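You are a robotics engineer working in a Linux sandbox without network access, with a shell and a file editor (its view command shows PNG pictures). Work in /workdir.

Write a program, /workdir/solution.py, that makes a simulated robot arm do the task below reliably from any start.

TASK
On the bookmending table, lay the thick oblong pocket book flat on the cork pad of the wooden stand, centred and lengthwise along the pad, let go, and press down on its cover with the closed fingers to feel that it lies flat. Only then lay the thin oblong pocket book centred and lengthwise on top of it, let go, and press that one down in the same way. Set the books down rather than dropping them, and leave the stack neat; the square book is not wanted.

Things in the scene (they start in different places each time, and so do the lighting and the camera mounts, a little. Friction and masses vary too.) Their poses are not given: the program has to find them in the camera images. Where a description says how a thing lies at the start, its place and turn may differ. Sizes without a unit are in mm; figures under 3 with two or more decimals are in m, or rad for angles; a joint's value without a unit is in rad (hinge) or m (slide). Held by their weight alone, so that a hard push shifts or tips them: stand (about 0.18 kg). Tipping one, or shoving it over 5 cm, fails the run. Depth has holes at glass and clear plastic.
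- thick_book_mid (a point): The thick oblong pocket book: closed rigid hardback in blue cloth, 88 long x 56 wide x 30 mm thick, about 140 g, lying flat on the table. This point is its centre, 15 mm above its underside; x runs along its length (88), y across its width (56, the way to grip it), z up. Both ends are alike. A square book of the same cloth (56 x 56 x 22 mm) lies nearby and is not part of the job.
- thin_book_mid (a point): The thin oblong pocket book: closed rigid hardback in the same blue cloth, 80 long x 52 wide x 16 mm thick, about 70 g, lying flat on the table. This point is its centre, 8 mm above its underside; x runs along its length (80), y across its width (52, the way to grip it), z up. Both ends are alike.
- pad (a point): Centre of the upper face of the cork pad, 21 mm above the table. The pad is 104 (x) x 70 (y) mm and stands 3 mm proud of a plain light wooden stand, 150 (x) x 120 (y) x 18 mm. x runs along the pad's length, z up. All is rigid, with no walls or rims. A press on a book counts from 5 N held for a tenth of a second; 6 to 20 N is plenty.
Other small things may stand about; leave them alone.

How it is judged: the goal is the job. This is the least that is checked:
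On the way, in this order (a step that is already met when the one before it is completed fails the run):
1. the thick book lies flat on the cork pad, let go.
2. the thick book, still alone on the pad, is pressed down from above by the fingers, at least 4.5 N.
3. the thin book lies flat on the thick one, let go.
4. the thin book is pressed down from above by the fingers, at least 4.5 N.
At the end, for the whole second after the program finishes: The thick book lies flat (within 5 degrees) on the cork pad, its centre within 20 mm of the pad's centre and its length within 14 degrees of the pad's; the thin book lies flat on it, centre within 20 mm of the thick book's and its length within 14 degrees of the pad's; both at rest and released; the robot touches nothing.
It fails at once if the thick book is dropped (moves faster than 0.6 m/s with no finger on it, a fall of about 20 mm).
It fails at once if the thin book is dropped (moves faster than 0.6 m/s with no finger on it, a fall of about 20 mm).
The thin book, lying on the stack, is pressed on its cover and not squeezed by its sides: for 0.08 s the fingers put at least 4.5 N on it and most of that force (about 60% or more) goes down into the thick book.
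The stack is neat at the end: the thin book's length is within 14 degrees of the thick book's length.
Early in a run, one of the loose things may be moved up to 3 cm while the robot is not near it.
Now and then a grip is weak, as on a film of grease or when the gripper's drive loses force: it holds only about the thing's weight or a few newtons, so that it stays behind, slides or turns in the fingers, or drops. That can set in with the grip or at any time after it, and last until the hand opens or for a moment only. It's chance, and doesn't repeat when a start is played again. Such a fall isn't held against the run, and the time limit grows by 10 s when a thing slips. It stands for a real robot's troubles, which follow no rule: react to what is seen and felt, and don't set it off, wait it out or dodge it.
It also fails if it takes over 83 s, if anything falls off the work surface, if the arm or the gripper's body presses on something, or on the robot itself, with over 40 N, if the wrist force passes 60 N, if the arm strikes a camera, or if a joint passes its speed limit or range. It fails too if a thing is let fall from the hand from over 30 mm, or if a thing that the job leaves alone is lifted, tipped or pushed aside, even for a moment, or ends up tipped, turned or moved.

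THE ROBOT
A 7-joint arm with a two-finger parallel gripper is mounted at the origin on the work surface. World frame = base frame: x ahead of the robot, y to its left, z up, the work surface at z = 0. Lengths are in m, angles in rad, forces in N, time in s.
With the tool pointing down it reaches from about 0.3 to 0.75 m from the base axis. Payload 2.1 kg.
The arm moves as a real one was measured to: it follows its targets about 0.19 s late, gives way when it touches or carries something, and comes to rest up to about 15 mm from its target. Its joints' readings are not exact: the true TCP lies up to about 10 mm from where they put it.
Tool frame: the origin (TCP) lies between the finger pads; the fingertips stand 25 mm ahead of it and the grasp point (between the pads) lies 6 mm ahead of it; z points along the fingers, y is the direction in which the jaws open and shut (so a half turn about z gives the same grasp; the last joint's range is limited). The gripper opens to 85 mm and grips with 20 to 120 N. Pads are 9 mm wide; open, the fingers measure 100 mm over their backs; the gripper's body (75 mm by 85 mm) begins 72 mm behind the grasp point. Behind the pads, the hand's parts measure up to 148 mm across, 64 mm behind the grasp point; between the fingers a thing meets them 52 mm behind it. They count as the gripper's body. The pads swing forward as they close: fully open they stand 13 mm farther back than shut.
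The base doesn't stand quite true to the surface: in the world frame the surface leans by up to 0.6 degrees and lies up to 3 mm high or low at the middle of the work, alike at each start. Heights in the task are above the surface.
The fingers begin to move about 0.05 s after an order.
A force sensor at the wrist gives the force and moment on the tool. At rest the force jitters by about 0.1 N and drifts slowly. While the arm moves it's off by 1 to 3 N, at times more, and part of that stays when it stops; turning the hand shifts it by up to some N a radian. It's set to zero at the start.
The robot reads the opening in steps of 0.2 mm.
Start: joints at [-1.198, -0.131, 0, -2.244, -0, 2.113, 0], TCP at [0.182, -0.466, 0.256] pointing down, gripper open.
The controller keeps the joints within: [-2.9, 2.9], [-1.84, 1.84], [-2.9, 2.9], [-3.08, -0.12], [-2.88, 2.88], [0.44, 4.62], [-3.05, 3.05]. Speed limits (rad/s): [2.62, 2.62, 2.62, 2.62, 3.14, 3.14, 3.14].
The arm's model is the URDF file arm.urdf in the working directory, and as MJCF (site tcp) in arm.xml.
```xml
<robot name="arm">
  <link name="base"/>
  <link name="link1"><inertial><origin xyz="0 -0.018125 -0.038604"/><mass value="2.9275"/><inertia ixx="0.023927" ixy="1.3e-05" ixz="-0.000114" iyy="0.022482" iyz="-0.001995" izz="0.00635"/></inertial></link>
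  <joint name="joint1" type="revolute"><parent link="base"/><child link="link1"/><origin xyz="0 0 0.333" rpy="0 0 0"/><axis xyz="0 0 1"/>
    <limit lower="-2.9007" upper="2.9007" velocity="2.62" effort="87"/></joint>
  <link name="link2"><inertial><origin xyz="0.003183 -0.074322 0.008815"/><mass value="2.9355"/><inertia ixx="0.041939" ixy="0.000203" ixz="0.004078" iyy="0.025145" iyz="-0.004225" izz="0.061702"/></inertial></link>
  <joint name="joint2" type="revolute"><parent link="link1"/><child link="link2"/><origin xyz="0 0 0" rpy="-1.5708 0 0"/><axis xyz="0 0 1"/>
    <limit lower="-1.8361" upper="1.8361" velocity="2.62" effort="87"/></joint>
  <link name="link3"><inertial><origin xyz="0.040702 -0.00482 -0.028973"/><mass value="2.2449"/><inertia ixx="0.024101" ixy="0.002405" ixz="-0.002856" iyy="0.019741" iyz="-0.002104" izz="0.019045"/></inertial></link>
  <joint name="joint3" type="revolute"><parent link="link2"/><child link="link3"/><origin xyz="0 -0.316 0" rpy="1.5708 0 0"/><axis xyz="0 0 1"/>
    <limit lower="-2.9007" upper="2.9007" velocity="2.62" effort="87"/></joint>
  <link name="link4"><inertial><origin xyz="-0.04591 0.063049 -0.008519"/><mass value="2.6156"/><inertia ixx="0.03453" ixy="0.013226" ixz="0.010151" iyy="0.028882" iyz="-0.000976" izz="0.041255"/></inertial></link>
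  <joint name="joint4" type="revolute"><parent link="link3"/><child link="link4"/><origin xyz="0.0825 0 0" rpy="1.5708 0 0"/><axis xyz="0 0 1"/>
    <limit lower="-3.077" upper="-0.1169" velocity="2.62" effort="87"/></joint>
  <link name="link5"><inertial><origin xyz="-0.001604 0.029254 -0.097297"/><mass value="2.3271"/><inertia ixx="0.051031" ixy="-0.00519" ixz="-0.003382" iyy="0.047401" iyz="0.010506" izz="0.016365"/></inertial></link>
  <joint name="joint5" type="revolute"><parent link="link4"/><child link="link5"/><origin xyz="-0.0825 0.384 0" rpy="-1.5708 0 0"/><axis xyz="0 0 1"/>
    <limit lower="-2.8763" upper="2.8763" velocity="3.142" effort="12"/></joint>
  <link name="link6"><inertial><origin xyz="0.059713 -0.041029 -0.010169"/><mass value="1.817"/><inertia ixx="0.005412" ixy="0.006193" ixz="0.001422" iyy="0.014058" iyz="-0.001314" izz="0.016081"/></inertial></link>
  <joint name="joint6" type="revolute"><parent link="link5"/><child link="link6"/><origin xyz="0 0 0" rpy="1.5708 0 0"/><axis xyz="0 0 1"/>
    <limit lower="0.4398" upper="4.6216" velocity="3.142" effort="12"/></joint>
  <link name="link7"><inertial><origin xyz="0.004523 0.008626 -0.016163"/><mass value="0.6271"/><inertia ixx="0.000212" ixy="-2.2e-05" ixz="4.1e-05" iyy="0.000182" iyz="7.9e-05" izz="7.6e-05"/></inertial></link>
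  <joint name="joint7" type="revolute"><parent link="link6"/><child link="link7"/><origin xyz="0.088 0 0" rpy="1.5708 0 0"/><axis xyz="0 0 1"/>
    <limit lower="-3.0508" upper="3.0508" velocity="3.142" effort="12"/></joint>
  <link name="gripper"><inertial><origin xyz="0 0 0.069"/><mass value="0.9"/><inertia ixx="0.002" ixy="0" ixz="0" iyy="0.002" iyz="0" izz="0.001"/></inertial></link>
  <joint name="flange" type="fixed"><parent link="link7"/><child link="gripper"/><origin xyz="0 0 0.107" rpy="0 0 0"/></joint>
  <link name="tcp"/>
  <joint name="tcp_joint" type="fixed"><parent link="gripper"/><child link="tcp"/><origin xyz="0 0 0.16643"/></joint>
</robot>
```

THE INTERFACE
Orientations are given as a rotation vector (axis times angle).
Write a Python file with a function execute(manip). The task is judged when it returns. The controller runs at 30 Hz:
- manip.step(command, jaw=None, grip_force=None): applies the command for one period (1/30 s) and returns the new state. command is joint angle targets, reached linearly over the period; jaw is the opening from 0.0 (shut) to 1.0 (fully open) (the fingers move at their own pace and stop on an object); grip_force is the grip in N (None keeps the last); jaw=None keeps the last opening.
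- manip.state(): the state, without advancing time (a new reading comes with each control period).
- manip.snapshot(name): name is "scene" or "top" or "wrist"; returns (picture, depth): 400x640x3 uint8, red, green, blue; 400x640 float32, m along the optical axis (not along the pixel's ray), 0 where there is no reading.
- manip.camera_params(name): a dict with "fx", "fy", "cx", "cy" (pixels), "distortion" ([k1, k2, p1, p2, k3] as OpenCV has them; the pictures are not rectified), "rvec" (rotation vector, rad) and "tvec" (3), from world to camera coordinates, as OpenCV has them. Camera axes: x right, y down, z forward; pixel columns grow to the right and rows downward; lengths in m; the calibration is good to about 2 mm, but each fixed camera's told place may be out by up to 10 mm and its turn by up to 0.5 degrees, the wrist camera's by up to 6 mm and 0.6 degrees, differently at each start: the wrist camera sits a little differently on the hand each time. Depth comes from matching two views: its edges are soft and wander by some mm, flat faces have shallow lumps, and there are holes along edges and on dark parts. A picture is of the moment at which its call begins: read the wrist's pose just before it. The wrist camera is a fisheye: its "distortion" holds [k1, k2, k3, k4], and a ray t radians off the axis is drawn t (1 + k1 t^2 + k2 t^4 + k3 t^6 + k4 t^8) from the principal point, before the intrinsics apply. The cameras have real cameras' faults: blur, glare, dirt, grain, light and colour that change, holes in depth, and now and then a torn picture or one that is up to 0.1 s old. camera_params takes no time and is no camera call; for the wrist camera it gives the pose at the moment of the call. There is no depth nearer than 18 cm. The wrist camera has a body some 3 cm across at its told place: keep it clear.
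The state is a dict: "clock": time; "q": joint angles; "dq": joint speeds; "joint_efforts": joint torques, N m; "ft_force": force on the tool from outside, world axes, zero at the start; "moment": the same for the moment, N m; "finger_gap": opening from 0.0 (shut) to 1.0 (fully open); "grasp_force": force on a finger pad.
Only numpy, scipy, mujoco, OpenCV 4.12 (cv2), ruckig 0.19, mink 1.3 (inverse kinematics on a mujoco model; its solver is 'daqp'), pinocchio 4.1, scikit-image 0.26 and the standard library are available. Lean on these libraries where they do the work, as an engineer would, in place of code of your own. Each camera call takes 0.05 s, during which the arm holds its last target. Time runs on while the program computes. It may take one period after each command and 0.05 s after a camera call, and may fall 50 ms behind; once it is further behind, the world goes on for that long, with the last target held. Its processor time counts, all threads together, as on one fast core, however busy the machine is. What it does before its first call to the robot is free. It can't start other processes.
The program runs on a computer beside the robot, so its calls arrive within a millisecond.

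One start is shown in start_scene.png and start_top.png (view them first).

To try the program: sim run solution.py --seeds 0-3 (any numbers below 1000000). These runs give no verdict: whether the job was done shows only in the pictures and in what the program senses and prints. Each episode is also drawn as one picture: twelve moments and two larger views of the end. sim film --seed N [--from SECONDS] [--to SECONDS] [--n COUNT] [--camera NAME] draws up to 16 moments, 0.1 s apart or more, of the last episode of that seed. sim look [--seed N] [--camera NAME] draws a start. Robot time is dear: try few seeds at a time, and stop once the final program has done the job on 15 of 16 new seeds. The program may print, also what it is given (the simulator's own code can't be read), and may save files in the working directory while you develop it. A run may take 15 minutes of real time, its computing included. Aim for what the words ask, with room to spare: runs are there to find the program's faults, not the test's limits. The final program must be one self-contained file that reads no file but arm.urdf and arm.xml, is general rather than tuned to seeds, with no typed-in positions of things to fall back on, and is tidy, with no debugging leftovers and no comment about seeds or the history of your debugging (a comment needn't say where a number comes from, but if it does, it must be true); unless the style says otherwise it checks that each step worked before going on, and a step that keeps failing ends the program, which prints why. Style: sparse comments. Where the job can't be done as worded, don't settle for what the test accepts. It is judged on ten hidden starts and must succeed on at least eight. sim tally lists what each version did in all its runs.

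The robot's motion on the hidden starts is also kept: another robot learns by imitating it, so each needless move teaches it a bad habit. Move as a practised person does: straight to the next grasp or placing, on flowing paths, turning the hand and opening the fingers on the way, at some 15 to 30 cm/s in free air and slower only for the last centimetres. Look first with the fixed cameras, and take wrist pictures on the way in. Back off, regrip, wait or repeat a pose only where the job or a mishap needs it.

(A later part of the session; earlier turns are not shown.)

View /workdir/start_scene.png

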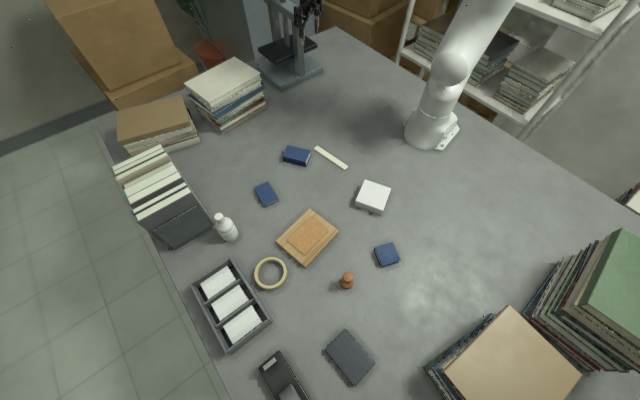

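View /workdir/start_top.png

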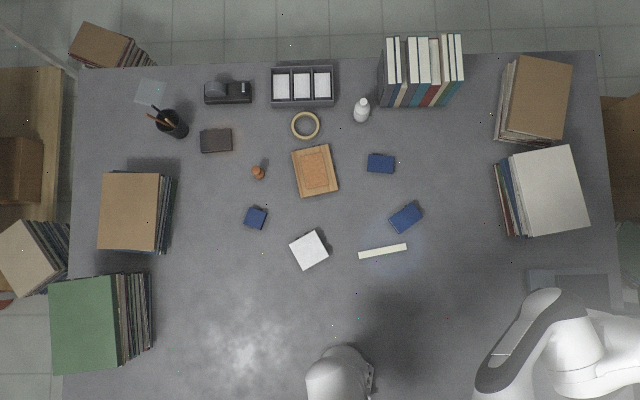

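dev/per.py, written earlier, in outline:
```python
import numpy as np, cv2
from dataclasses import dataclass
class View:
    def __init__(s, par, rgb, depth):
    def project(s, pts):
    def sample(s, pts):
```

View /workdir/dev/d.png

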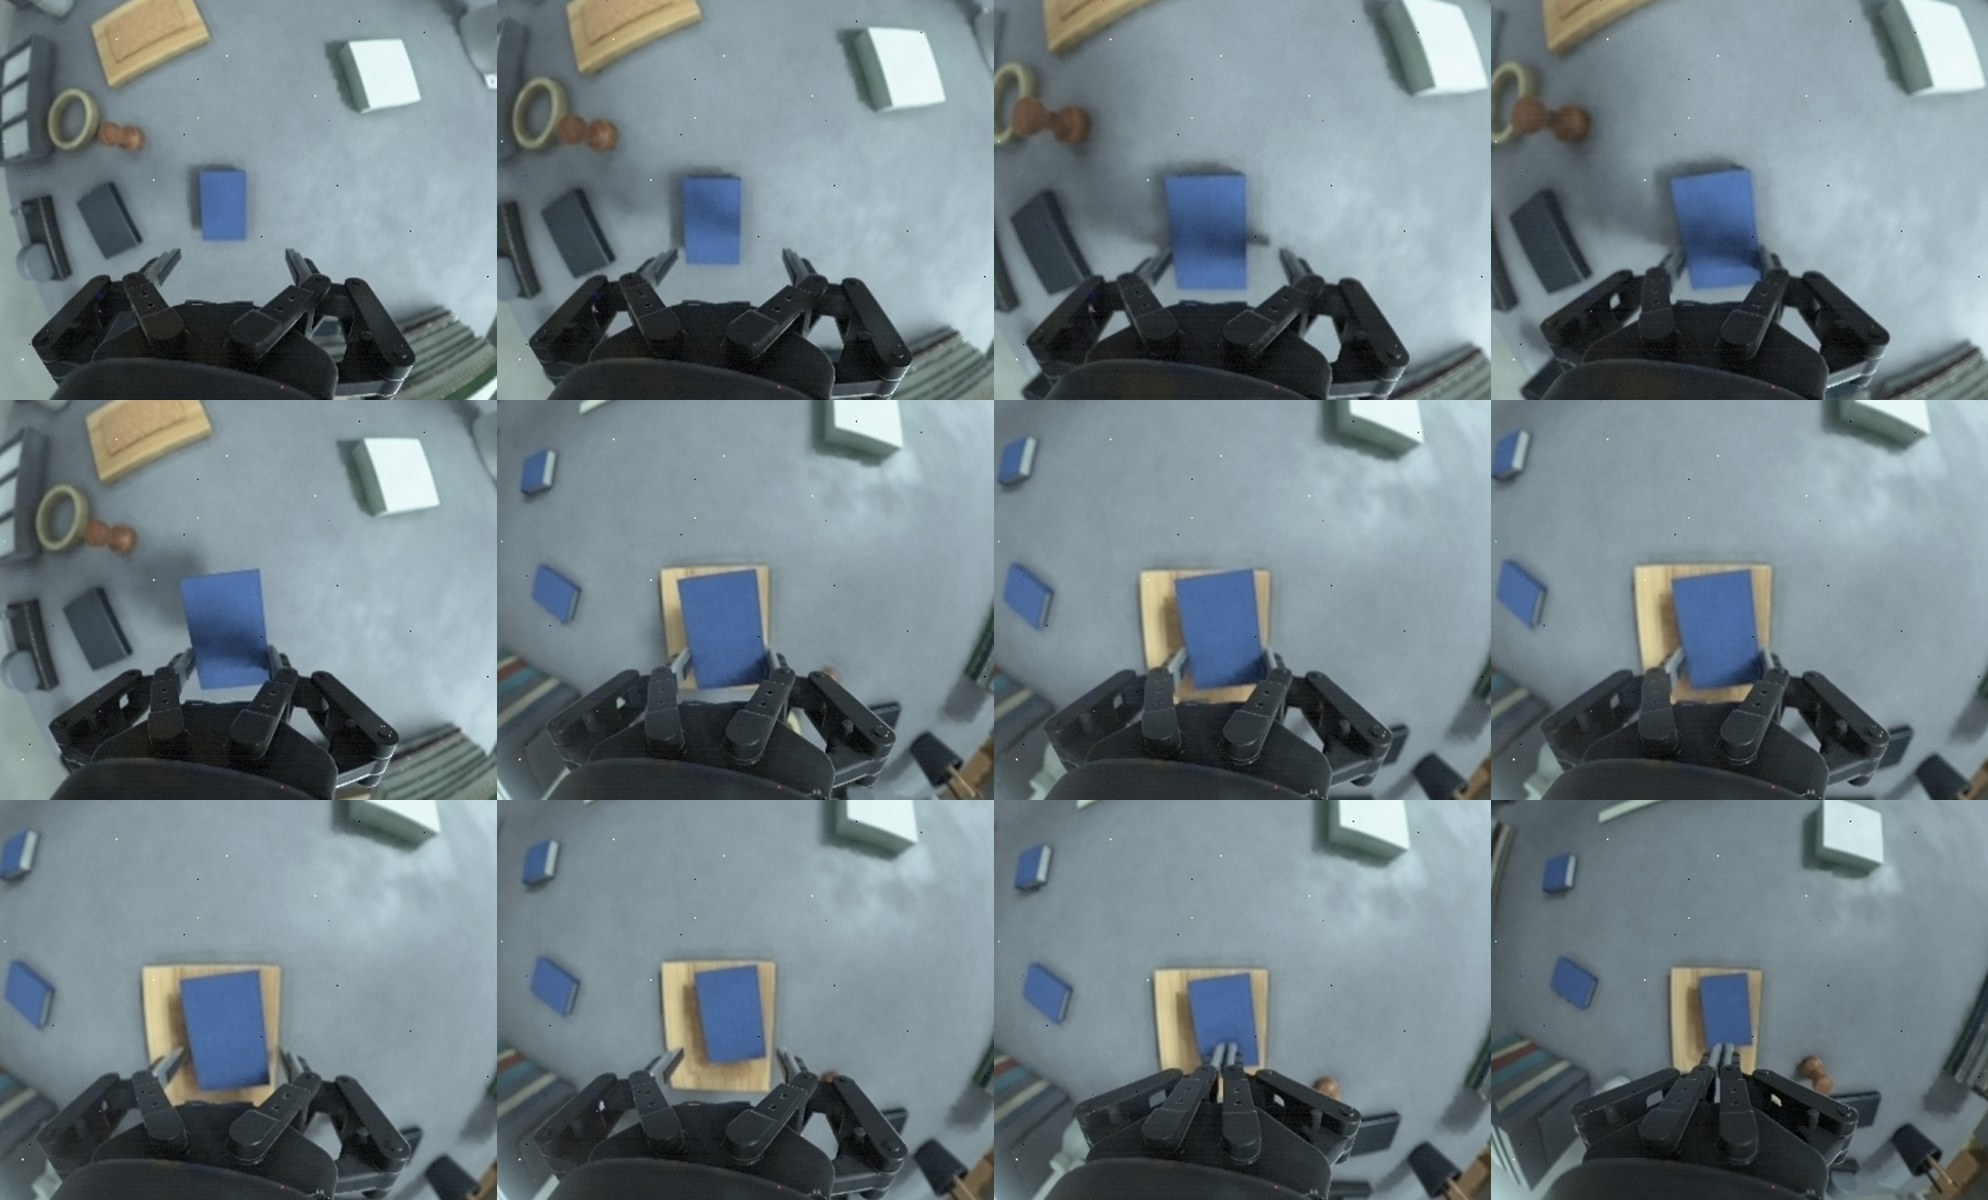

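```bash
cd /workdir; cat > dev/idn.py <<'E'
import pickle,numpy as np,mujoco
from scipy.optimize import least_squares
np.set_printoptions(precision=3,suppress=True,linewidth=200)
m=mujoco.MjModel.from_xml_path('arm.xml');d=mujoco.MjData(m);m.opt.gravity[:]=0
def dyn(q,dq):
    d.qpos[:]=q;d.qvel[:]=dq;mujoco.mj_forward(m,d);Mm=np.zeros((7,7))
    for i in range(7):
        e=np.zeros(7);e[i]=1;r=np.zeros(7);mujoco.mj_mulM(m,d,r,e);Mm[i]=r
    J=np.zeros((6,7));mujoco.mj_jacBody(m,d,J[:3],J[3:],m.body('gripper').id)
    return Mm,J,d.qfrc_bias.copy()
P0=np.r_[40,30,50,25,35,25,10, 4,6,5,5,3,2,1, 750,15,37,2, [1,1,1,1,.7,.5,.3],[.003]*7,.04]
def stepper(P,q,v,F,u,Mm,J,c,ext,h):
    A=J[:3].T@J[:3];B=J[3:].T@J[3:];I=np.eye(7)
    K=P[:,:7,None]*I+P[:,14,None,None]*A+P[:,15,None,None]*B
    D=P[:,7:14,None]*I+P[:,16,None,None]*A+P[:,17,None,None]*B
    tau=(K@(u-q)[...,None])[...,0]-F-c+ext
    v=np.linalg.solve(Mm+h*D,(v@Mm+h*tau)[...,None])[...,0]
    Fc=P[:,18:25]*np.sign(v);F=Fc+(F-Fc)*np.exp(-abs(v)*h/P[:,25:32])
    return q+h*v,v,F
if __name__=='__main__':
    log,_=pickle.load(open('dev/ex.pkl','rb'));log=[l for l in log if l['clock']<20.8]
    t=np.array([l['clock'] for l in log]);Q=np.array([l['q'] for l in log]);U=np.array([l['cmd'] for l in log])
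    tu=[];uu=[]
    for i in range(len(t)):
        if i and t[i]-t[i-1]>.04: tu.append(t[i]-1/30);uu.append(U[i-1])
        tu.append(t[i]);uu.append(U[i])
    uu=np.array(uu);h=1/120;ts=np.arange(t[0],t[-1]+h,h)
    Dy=[dyn(l['q'],l['dq']) for l in log];idx=np.clip(np.searchsorted(t,ts),0,len(t)-1)
    def sim(P):
        n=len(P);q=np.tile(Q[0],(n,1));v=np.zeros((n,7));F=v.copy();out=[]
        Us=np.stack([np.interp(ts[:,None]-P[None,:,32],tu,uu[:,j]) for j in range(7)],-1)
        for k in range(len(ts)):
            out.append(q);Mm,J,c=Dy[idx[k]];fz=-1.5 if 10.8<ts[k]<16.7 else 2.6 if 16.7<ts[k]<17.4 else 0
            q,v,F=stepper(P,q,v,F,Us[k],Mm,J,c,J[2]*fz,h)
        o=np.array(out)[np.round((t-t[0])/h).astype(int)]
        return (o-Q[:,None]).transpose(1,0,2).reshape(n,-1)
    f=lambda x:np.r_[sim((P0*np.exp(x))[None])[0],x*.01]
    def jac(x):
        r=sim(P0*np.exp(np.vstack([x,x+1e-3*np.eye(33)])));return np.vstack([((r[1:]-r[0])/1e-3).T,np.eye(33)*.01])
    r=least_squares(f,np.zeros(33),jac,max_nfev=25);P=P0*np.exp(r.x)
    print(P[:7],P[7:14],P[14:18],P[18:25],P[25:32]*1e3,P[32],sep='\n');print(r.fun[:-33].reshape(-1,7).std(0)*1e3);np.save('dev/P.npy',P)
E
OMP_NUM_THREADS=1 python3 dev/idn.py
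```

```text
[30.714 15.524 31.128 24.538 27.355 23.563  9.076]
[3.953 3.457 4.69  5.622 3.048 2.551 1.083]
[398.34   10.999  44.346   1.705]
[0.669 0.824 0.41  0.736 0.678 0.604 0.252]
[0.985 1.439 1.464 0.132 0.996 0.774 0.723]
0.0544854244391873
[1.624 3.34  1.837 2.643 1.175 2.018 1.676]
```

```bash
cd /workdir; cat > dev/ct.py <<'E'
import sys;sys.path.insert(0,'dev')
from idn import *
log,_=pickle.load(open('dev/ex.pkl','rb'));P=np.load('dev/P.npy')[None]
R=np.array([l['qref'] for l in log])
def pos(q):
    d.qpos[:]=q;mujoco.mj_kinematics(m,d);return d.site_xpos[0].copy()
def run(kp,ki,ff,lag=6,scale=1,dl=0,kv=0):
    q=R[0][None].copy();v=0*q;F=0*q;h=1/120;us=[R[0]]*20;I=np.zeros(7);E=[];sg=np.zeros(7);ep=np.zeros(7)
    Pp=P.copy();Pp[:,18:25]*=scale
    for k in range(len(R)):
        e=R[max(0,k-lag)]-q[0];I+=ki*e/30
        dr=R[k]-R[max(0,k-1)];sg=np.sign(dr)+(sg-np.sign(dr))*np.exp(-abs(dr)/.002)
        u=R[k]+kp*e+I+ff*sg*np.array([.012,.012,.012,.015,.018,.018,.02])+kv*(e-ep)*30;ep=e
        u0=us[-1];Mm,J,c=dyn(q[0],v[0])
        for i in range(4):
            us.append(u0+(u-u0)*(i+1)/4);q,v,F=stepper(Pp,q,v,F,us[-7-dl][None],Mm,J,c,0,h)
        E.append(np.linalg.norm(pos(q[0])-pos(R[max(0,k-lag+1)]))*1e3)
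    E=np.array(E);return np.array([E.mean(),E.max(),E[72],E[80],E[255],E[410],E[440:500].max(),E[590:620].max()])
for a in [(0,0,0),(0,2,0),(0,0,1),(0,1,1),(1,0,1),(1,1,1),(1,2,1),(1,2,.7),(1,2,0),(1.5,2,.7),(2,2,.7),(1.5,3,0),(1,2,.7,7),(1,2,.7,8),(1,2,.7,7,1,3),(1,2,.7,7,1.5),(1,2,.7,7,.6),(1,2,.7,7,1,0,.1),(2,3,.7,7,1,0,.15),(2,3,.7,7,1,3,.15)]: print(a,run(*a).round(1))
E
OMP_NUM_THREADS=1 python3 dev/ct.py
```

```text
(0, 0, 0) [ 5.7 27.8  4.5  3.5  6.1  4.1  8.   4.7]
(0, 2, 0) [ 5.  40.8 26.3 12.2  1.7  5.6  5.9  6.6]
(0, 0, 1) [ 9.9 22.3  5.6  4.1  1.8 16.8 15.1  8.5]
(0, 1, 1) [ 8.7 35.2 19.5 13.1  9.3  6.6 19.  15.8]
(1, 0, 1) [ 5.4 14.4  1.1  2.4  1.   8.3  9.   4.8]
(1, 1, 1) [ 5.3 17.3  2.4  5.8  5.7  5.  10.7  6.4]
(1, 2, 1) [ 4.4 18.8  2.6  6.4  4.3  3.4 11.3  8.6]
(1, 2, 0.7) [ 3.6 19.2  2.4  5.3  2.9  2.4  8.2  5.6]
(1, 2, 0) [ 2.7 20.6  3.2  3.3  1.8  1.6  5.5  3.6]
(1.5, 2, 0.7) [ 3.1 15.   6.1  3.   2.8  3.2  7.4  4.1]
(2, 2, 0.7) [ 4.  17.6 16.1 12.1  3.1  2.1  8.2  3.5]
(1.5, 3, 0) [ 2.2 17.1  7.2  4.8  0.4  0.9  5.2  2.9]
(1, 2, 0.7, 7) [ 3.8 17.9  3.6  9.1  2.9  2.8  8.3  6.2]
(1, 2, 0.7, 8) [ 4.5 26.8  7.9 13.5  3.2  4.4  9.4  6.6]
(1, 2, 0.7, 7, 1, 3) [ 3.8 20.1  6.2 11.6  2.5  2.1  8.8  6. ]
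(1, 2, 0.7, 7, 1.5) [ 4.2 18.9  2.8  8.2  3.3  3.5  8.5  5.8]
(1, 2, 0.7, 7, 0.6) [ 3.8 17.8  4.4  9.9  3.5  2.7  8.5  6.3]
(1, 2, 0.7, 7, 1, 0, 0.1) [ 3.6 15.6  9.3  7.7  3.1  2.   7.   4.6]
(2, 3, 0.7, 7, 1, 0, 0.15) [nan nan 5.  2.6 nan nan nan nan]
(2, 3, 0.7, 7, 1, 3, 0.15) [  nan   nan  40.9 149.    nan   nan   nan   nan]
```

```bash
cd /workdir; cat > dev/c.py <<'E'
import sys;sys.path.insert(0,'dev')
from per import *
import pickle,mujoco
m=mujoco.MjModel.from_xml_path('arm.xml');d=mujoco.MjData(m)
ims=[]
for s in range(12):
    D=pickle.load(open(f'dev/s{s}.pkl','rb'));v=View(*D['wrist'][0])
    d.qpos[:]=D['state']['q'];mujoco.mj_kinematics(m,d);R=d.site_xmat[0].reshape(3,3);p=d.site_xpos[0]
    im=cv2.resize(v.rgb[200:300,220:400,::-1],None,fx=3.6,fy=3.6,interpolation=cv2.INTER_CUBIC)
    pts=np.array([[x,y,z] for x in(-.0045,.0045) for y in (-.0425,.0425) for z in (.012,)])@R.T+p
    for u in v.project(pts)[0]: cv2.circle(im,tuple(int(a) for a in (u+.5-[220,200])*3.6),2,(0,0,255),-1)
    ims.append(im)
cv2.imwrite('dev/d.png',np.vstack([np.hstack(ims[i:i+3]) for i in range(0,12,3)]))
log,pics=pickle.load(open('dev/ex.pkl','rb'));ims=[]
for p in pics:
    if p[0]=='b09i':continue
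    v=View(*p[2:]);d.qpos[:]=p[1]['q'];mujoco.mj_kinematics(m,d);c=d.site_xpos[0]
    G=grid(c[0]-.15,c[0]+.15,c[1]-.15,c[1]+.15,.025,.0008);col,seen=v.sample(G)
    h=seen[...,2];print(p[0],c.round(3),np.nanpercentile(h,[10,30,50,95,99.9]).round(4))
    im=cv2.applyColorMap(np.clip(np.nan_to_num((h+.01)/.08*255),0,255).astype(np.uint8),cv2.COLORMAP_TURBO);im[np.isnan(h)]=0
    ims.append(im[:375,:375])
cv2.imwrite('dev/e.png',np.vstack([np.hstack(ims[i:i+4]) for i in range(0,12,4)]))
E
python3 dev/c.py
```

View /workdir/dev/d.png

View /workdir/dev/e.png

```text
b15 [0.524 0.324 0.146] [0.0041 0.0055 0.0069 0.0369 0.0418]
b09 [0.523 0.32  0.088] [0.0037 0.005  0.0064 0.0369 0.0387]
bg [0.528 0.324 0.033] [0.0036 0.0044 0.0052 0.0098 0.0155]
held [0.53  0.325 0.034] [0.0036 0.0044 0.0051 0.0098 0.0166]
lift [0.526 0.32  0.112] [0.0038 0.0049 0.0058 0.0101 0.0452]
over [0.62  0.06  0.109] [0.0045 0.0054 0.0062 0.0099 0.027 ]
low [0.617 0.061 0.066] [0.0042 0.0052 0.006  0.0238 0.0291]
down [0.622 0.061 0.056] [0.0045 0.0055 0.0064 0.0103 0.0299]
open [0.621 0.061 0.054] [0.0045 0.0056 0.0064 0.025  0.0307]
up [0.625 0.06  0.098] [0.0048 0.006  0.007  0.0587 0.0604]
shut [0.618 0.06  0.096] [0.0046 0.0057 0.0067 0.0582 0.0599]
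end [0.624 0.06  0.155] [0.0048 0.0061 0.0073 0.0585 0.0651]
```

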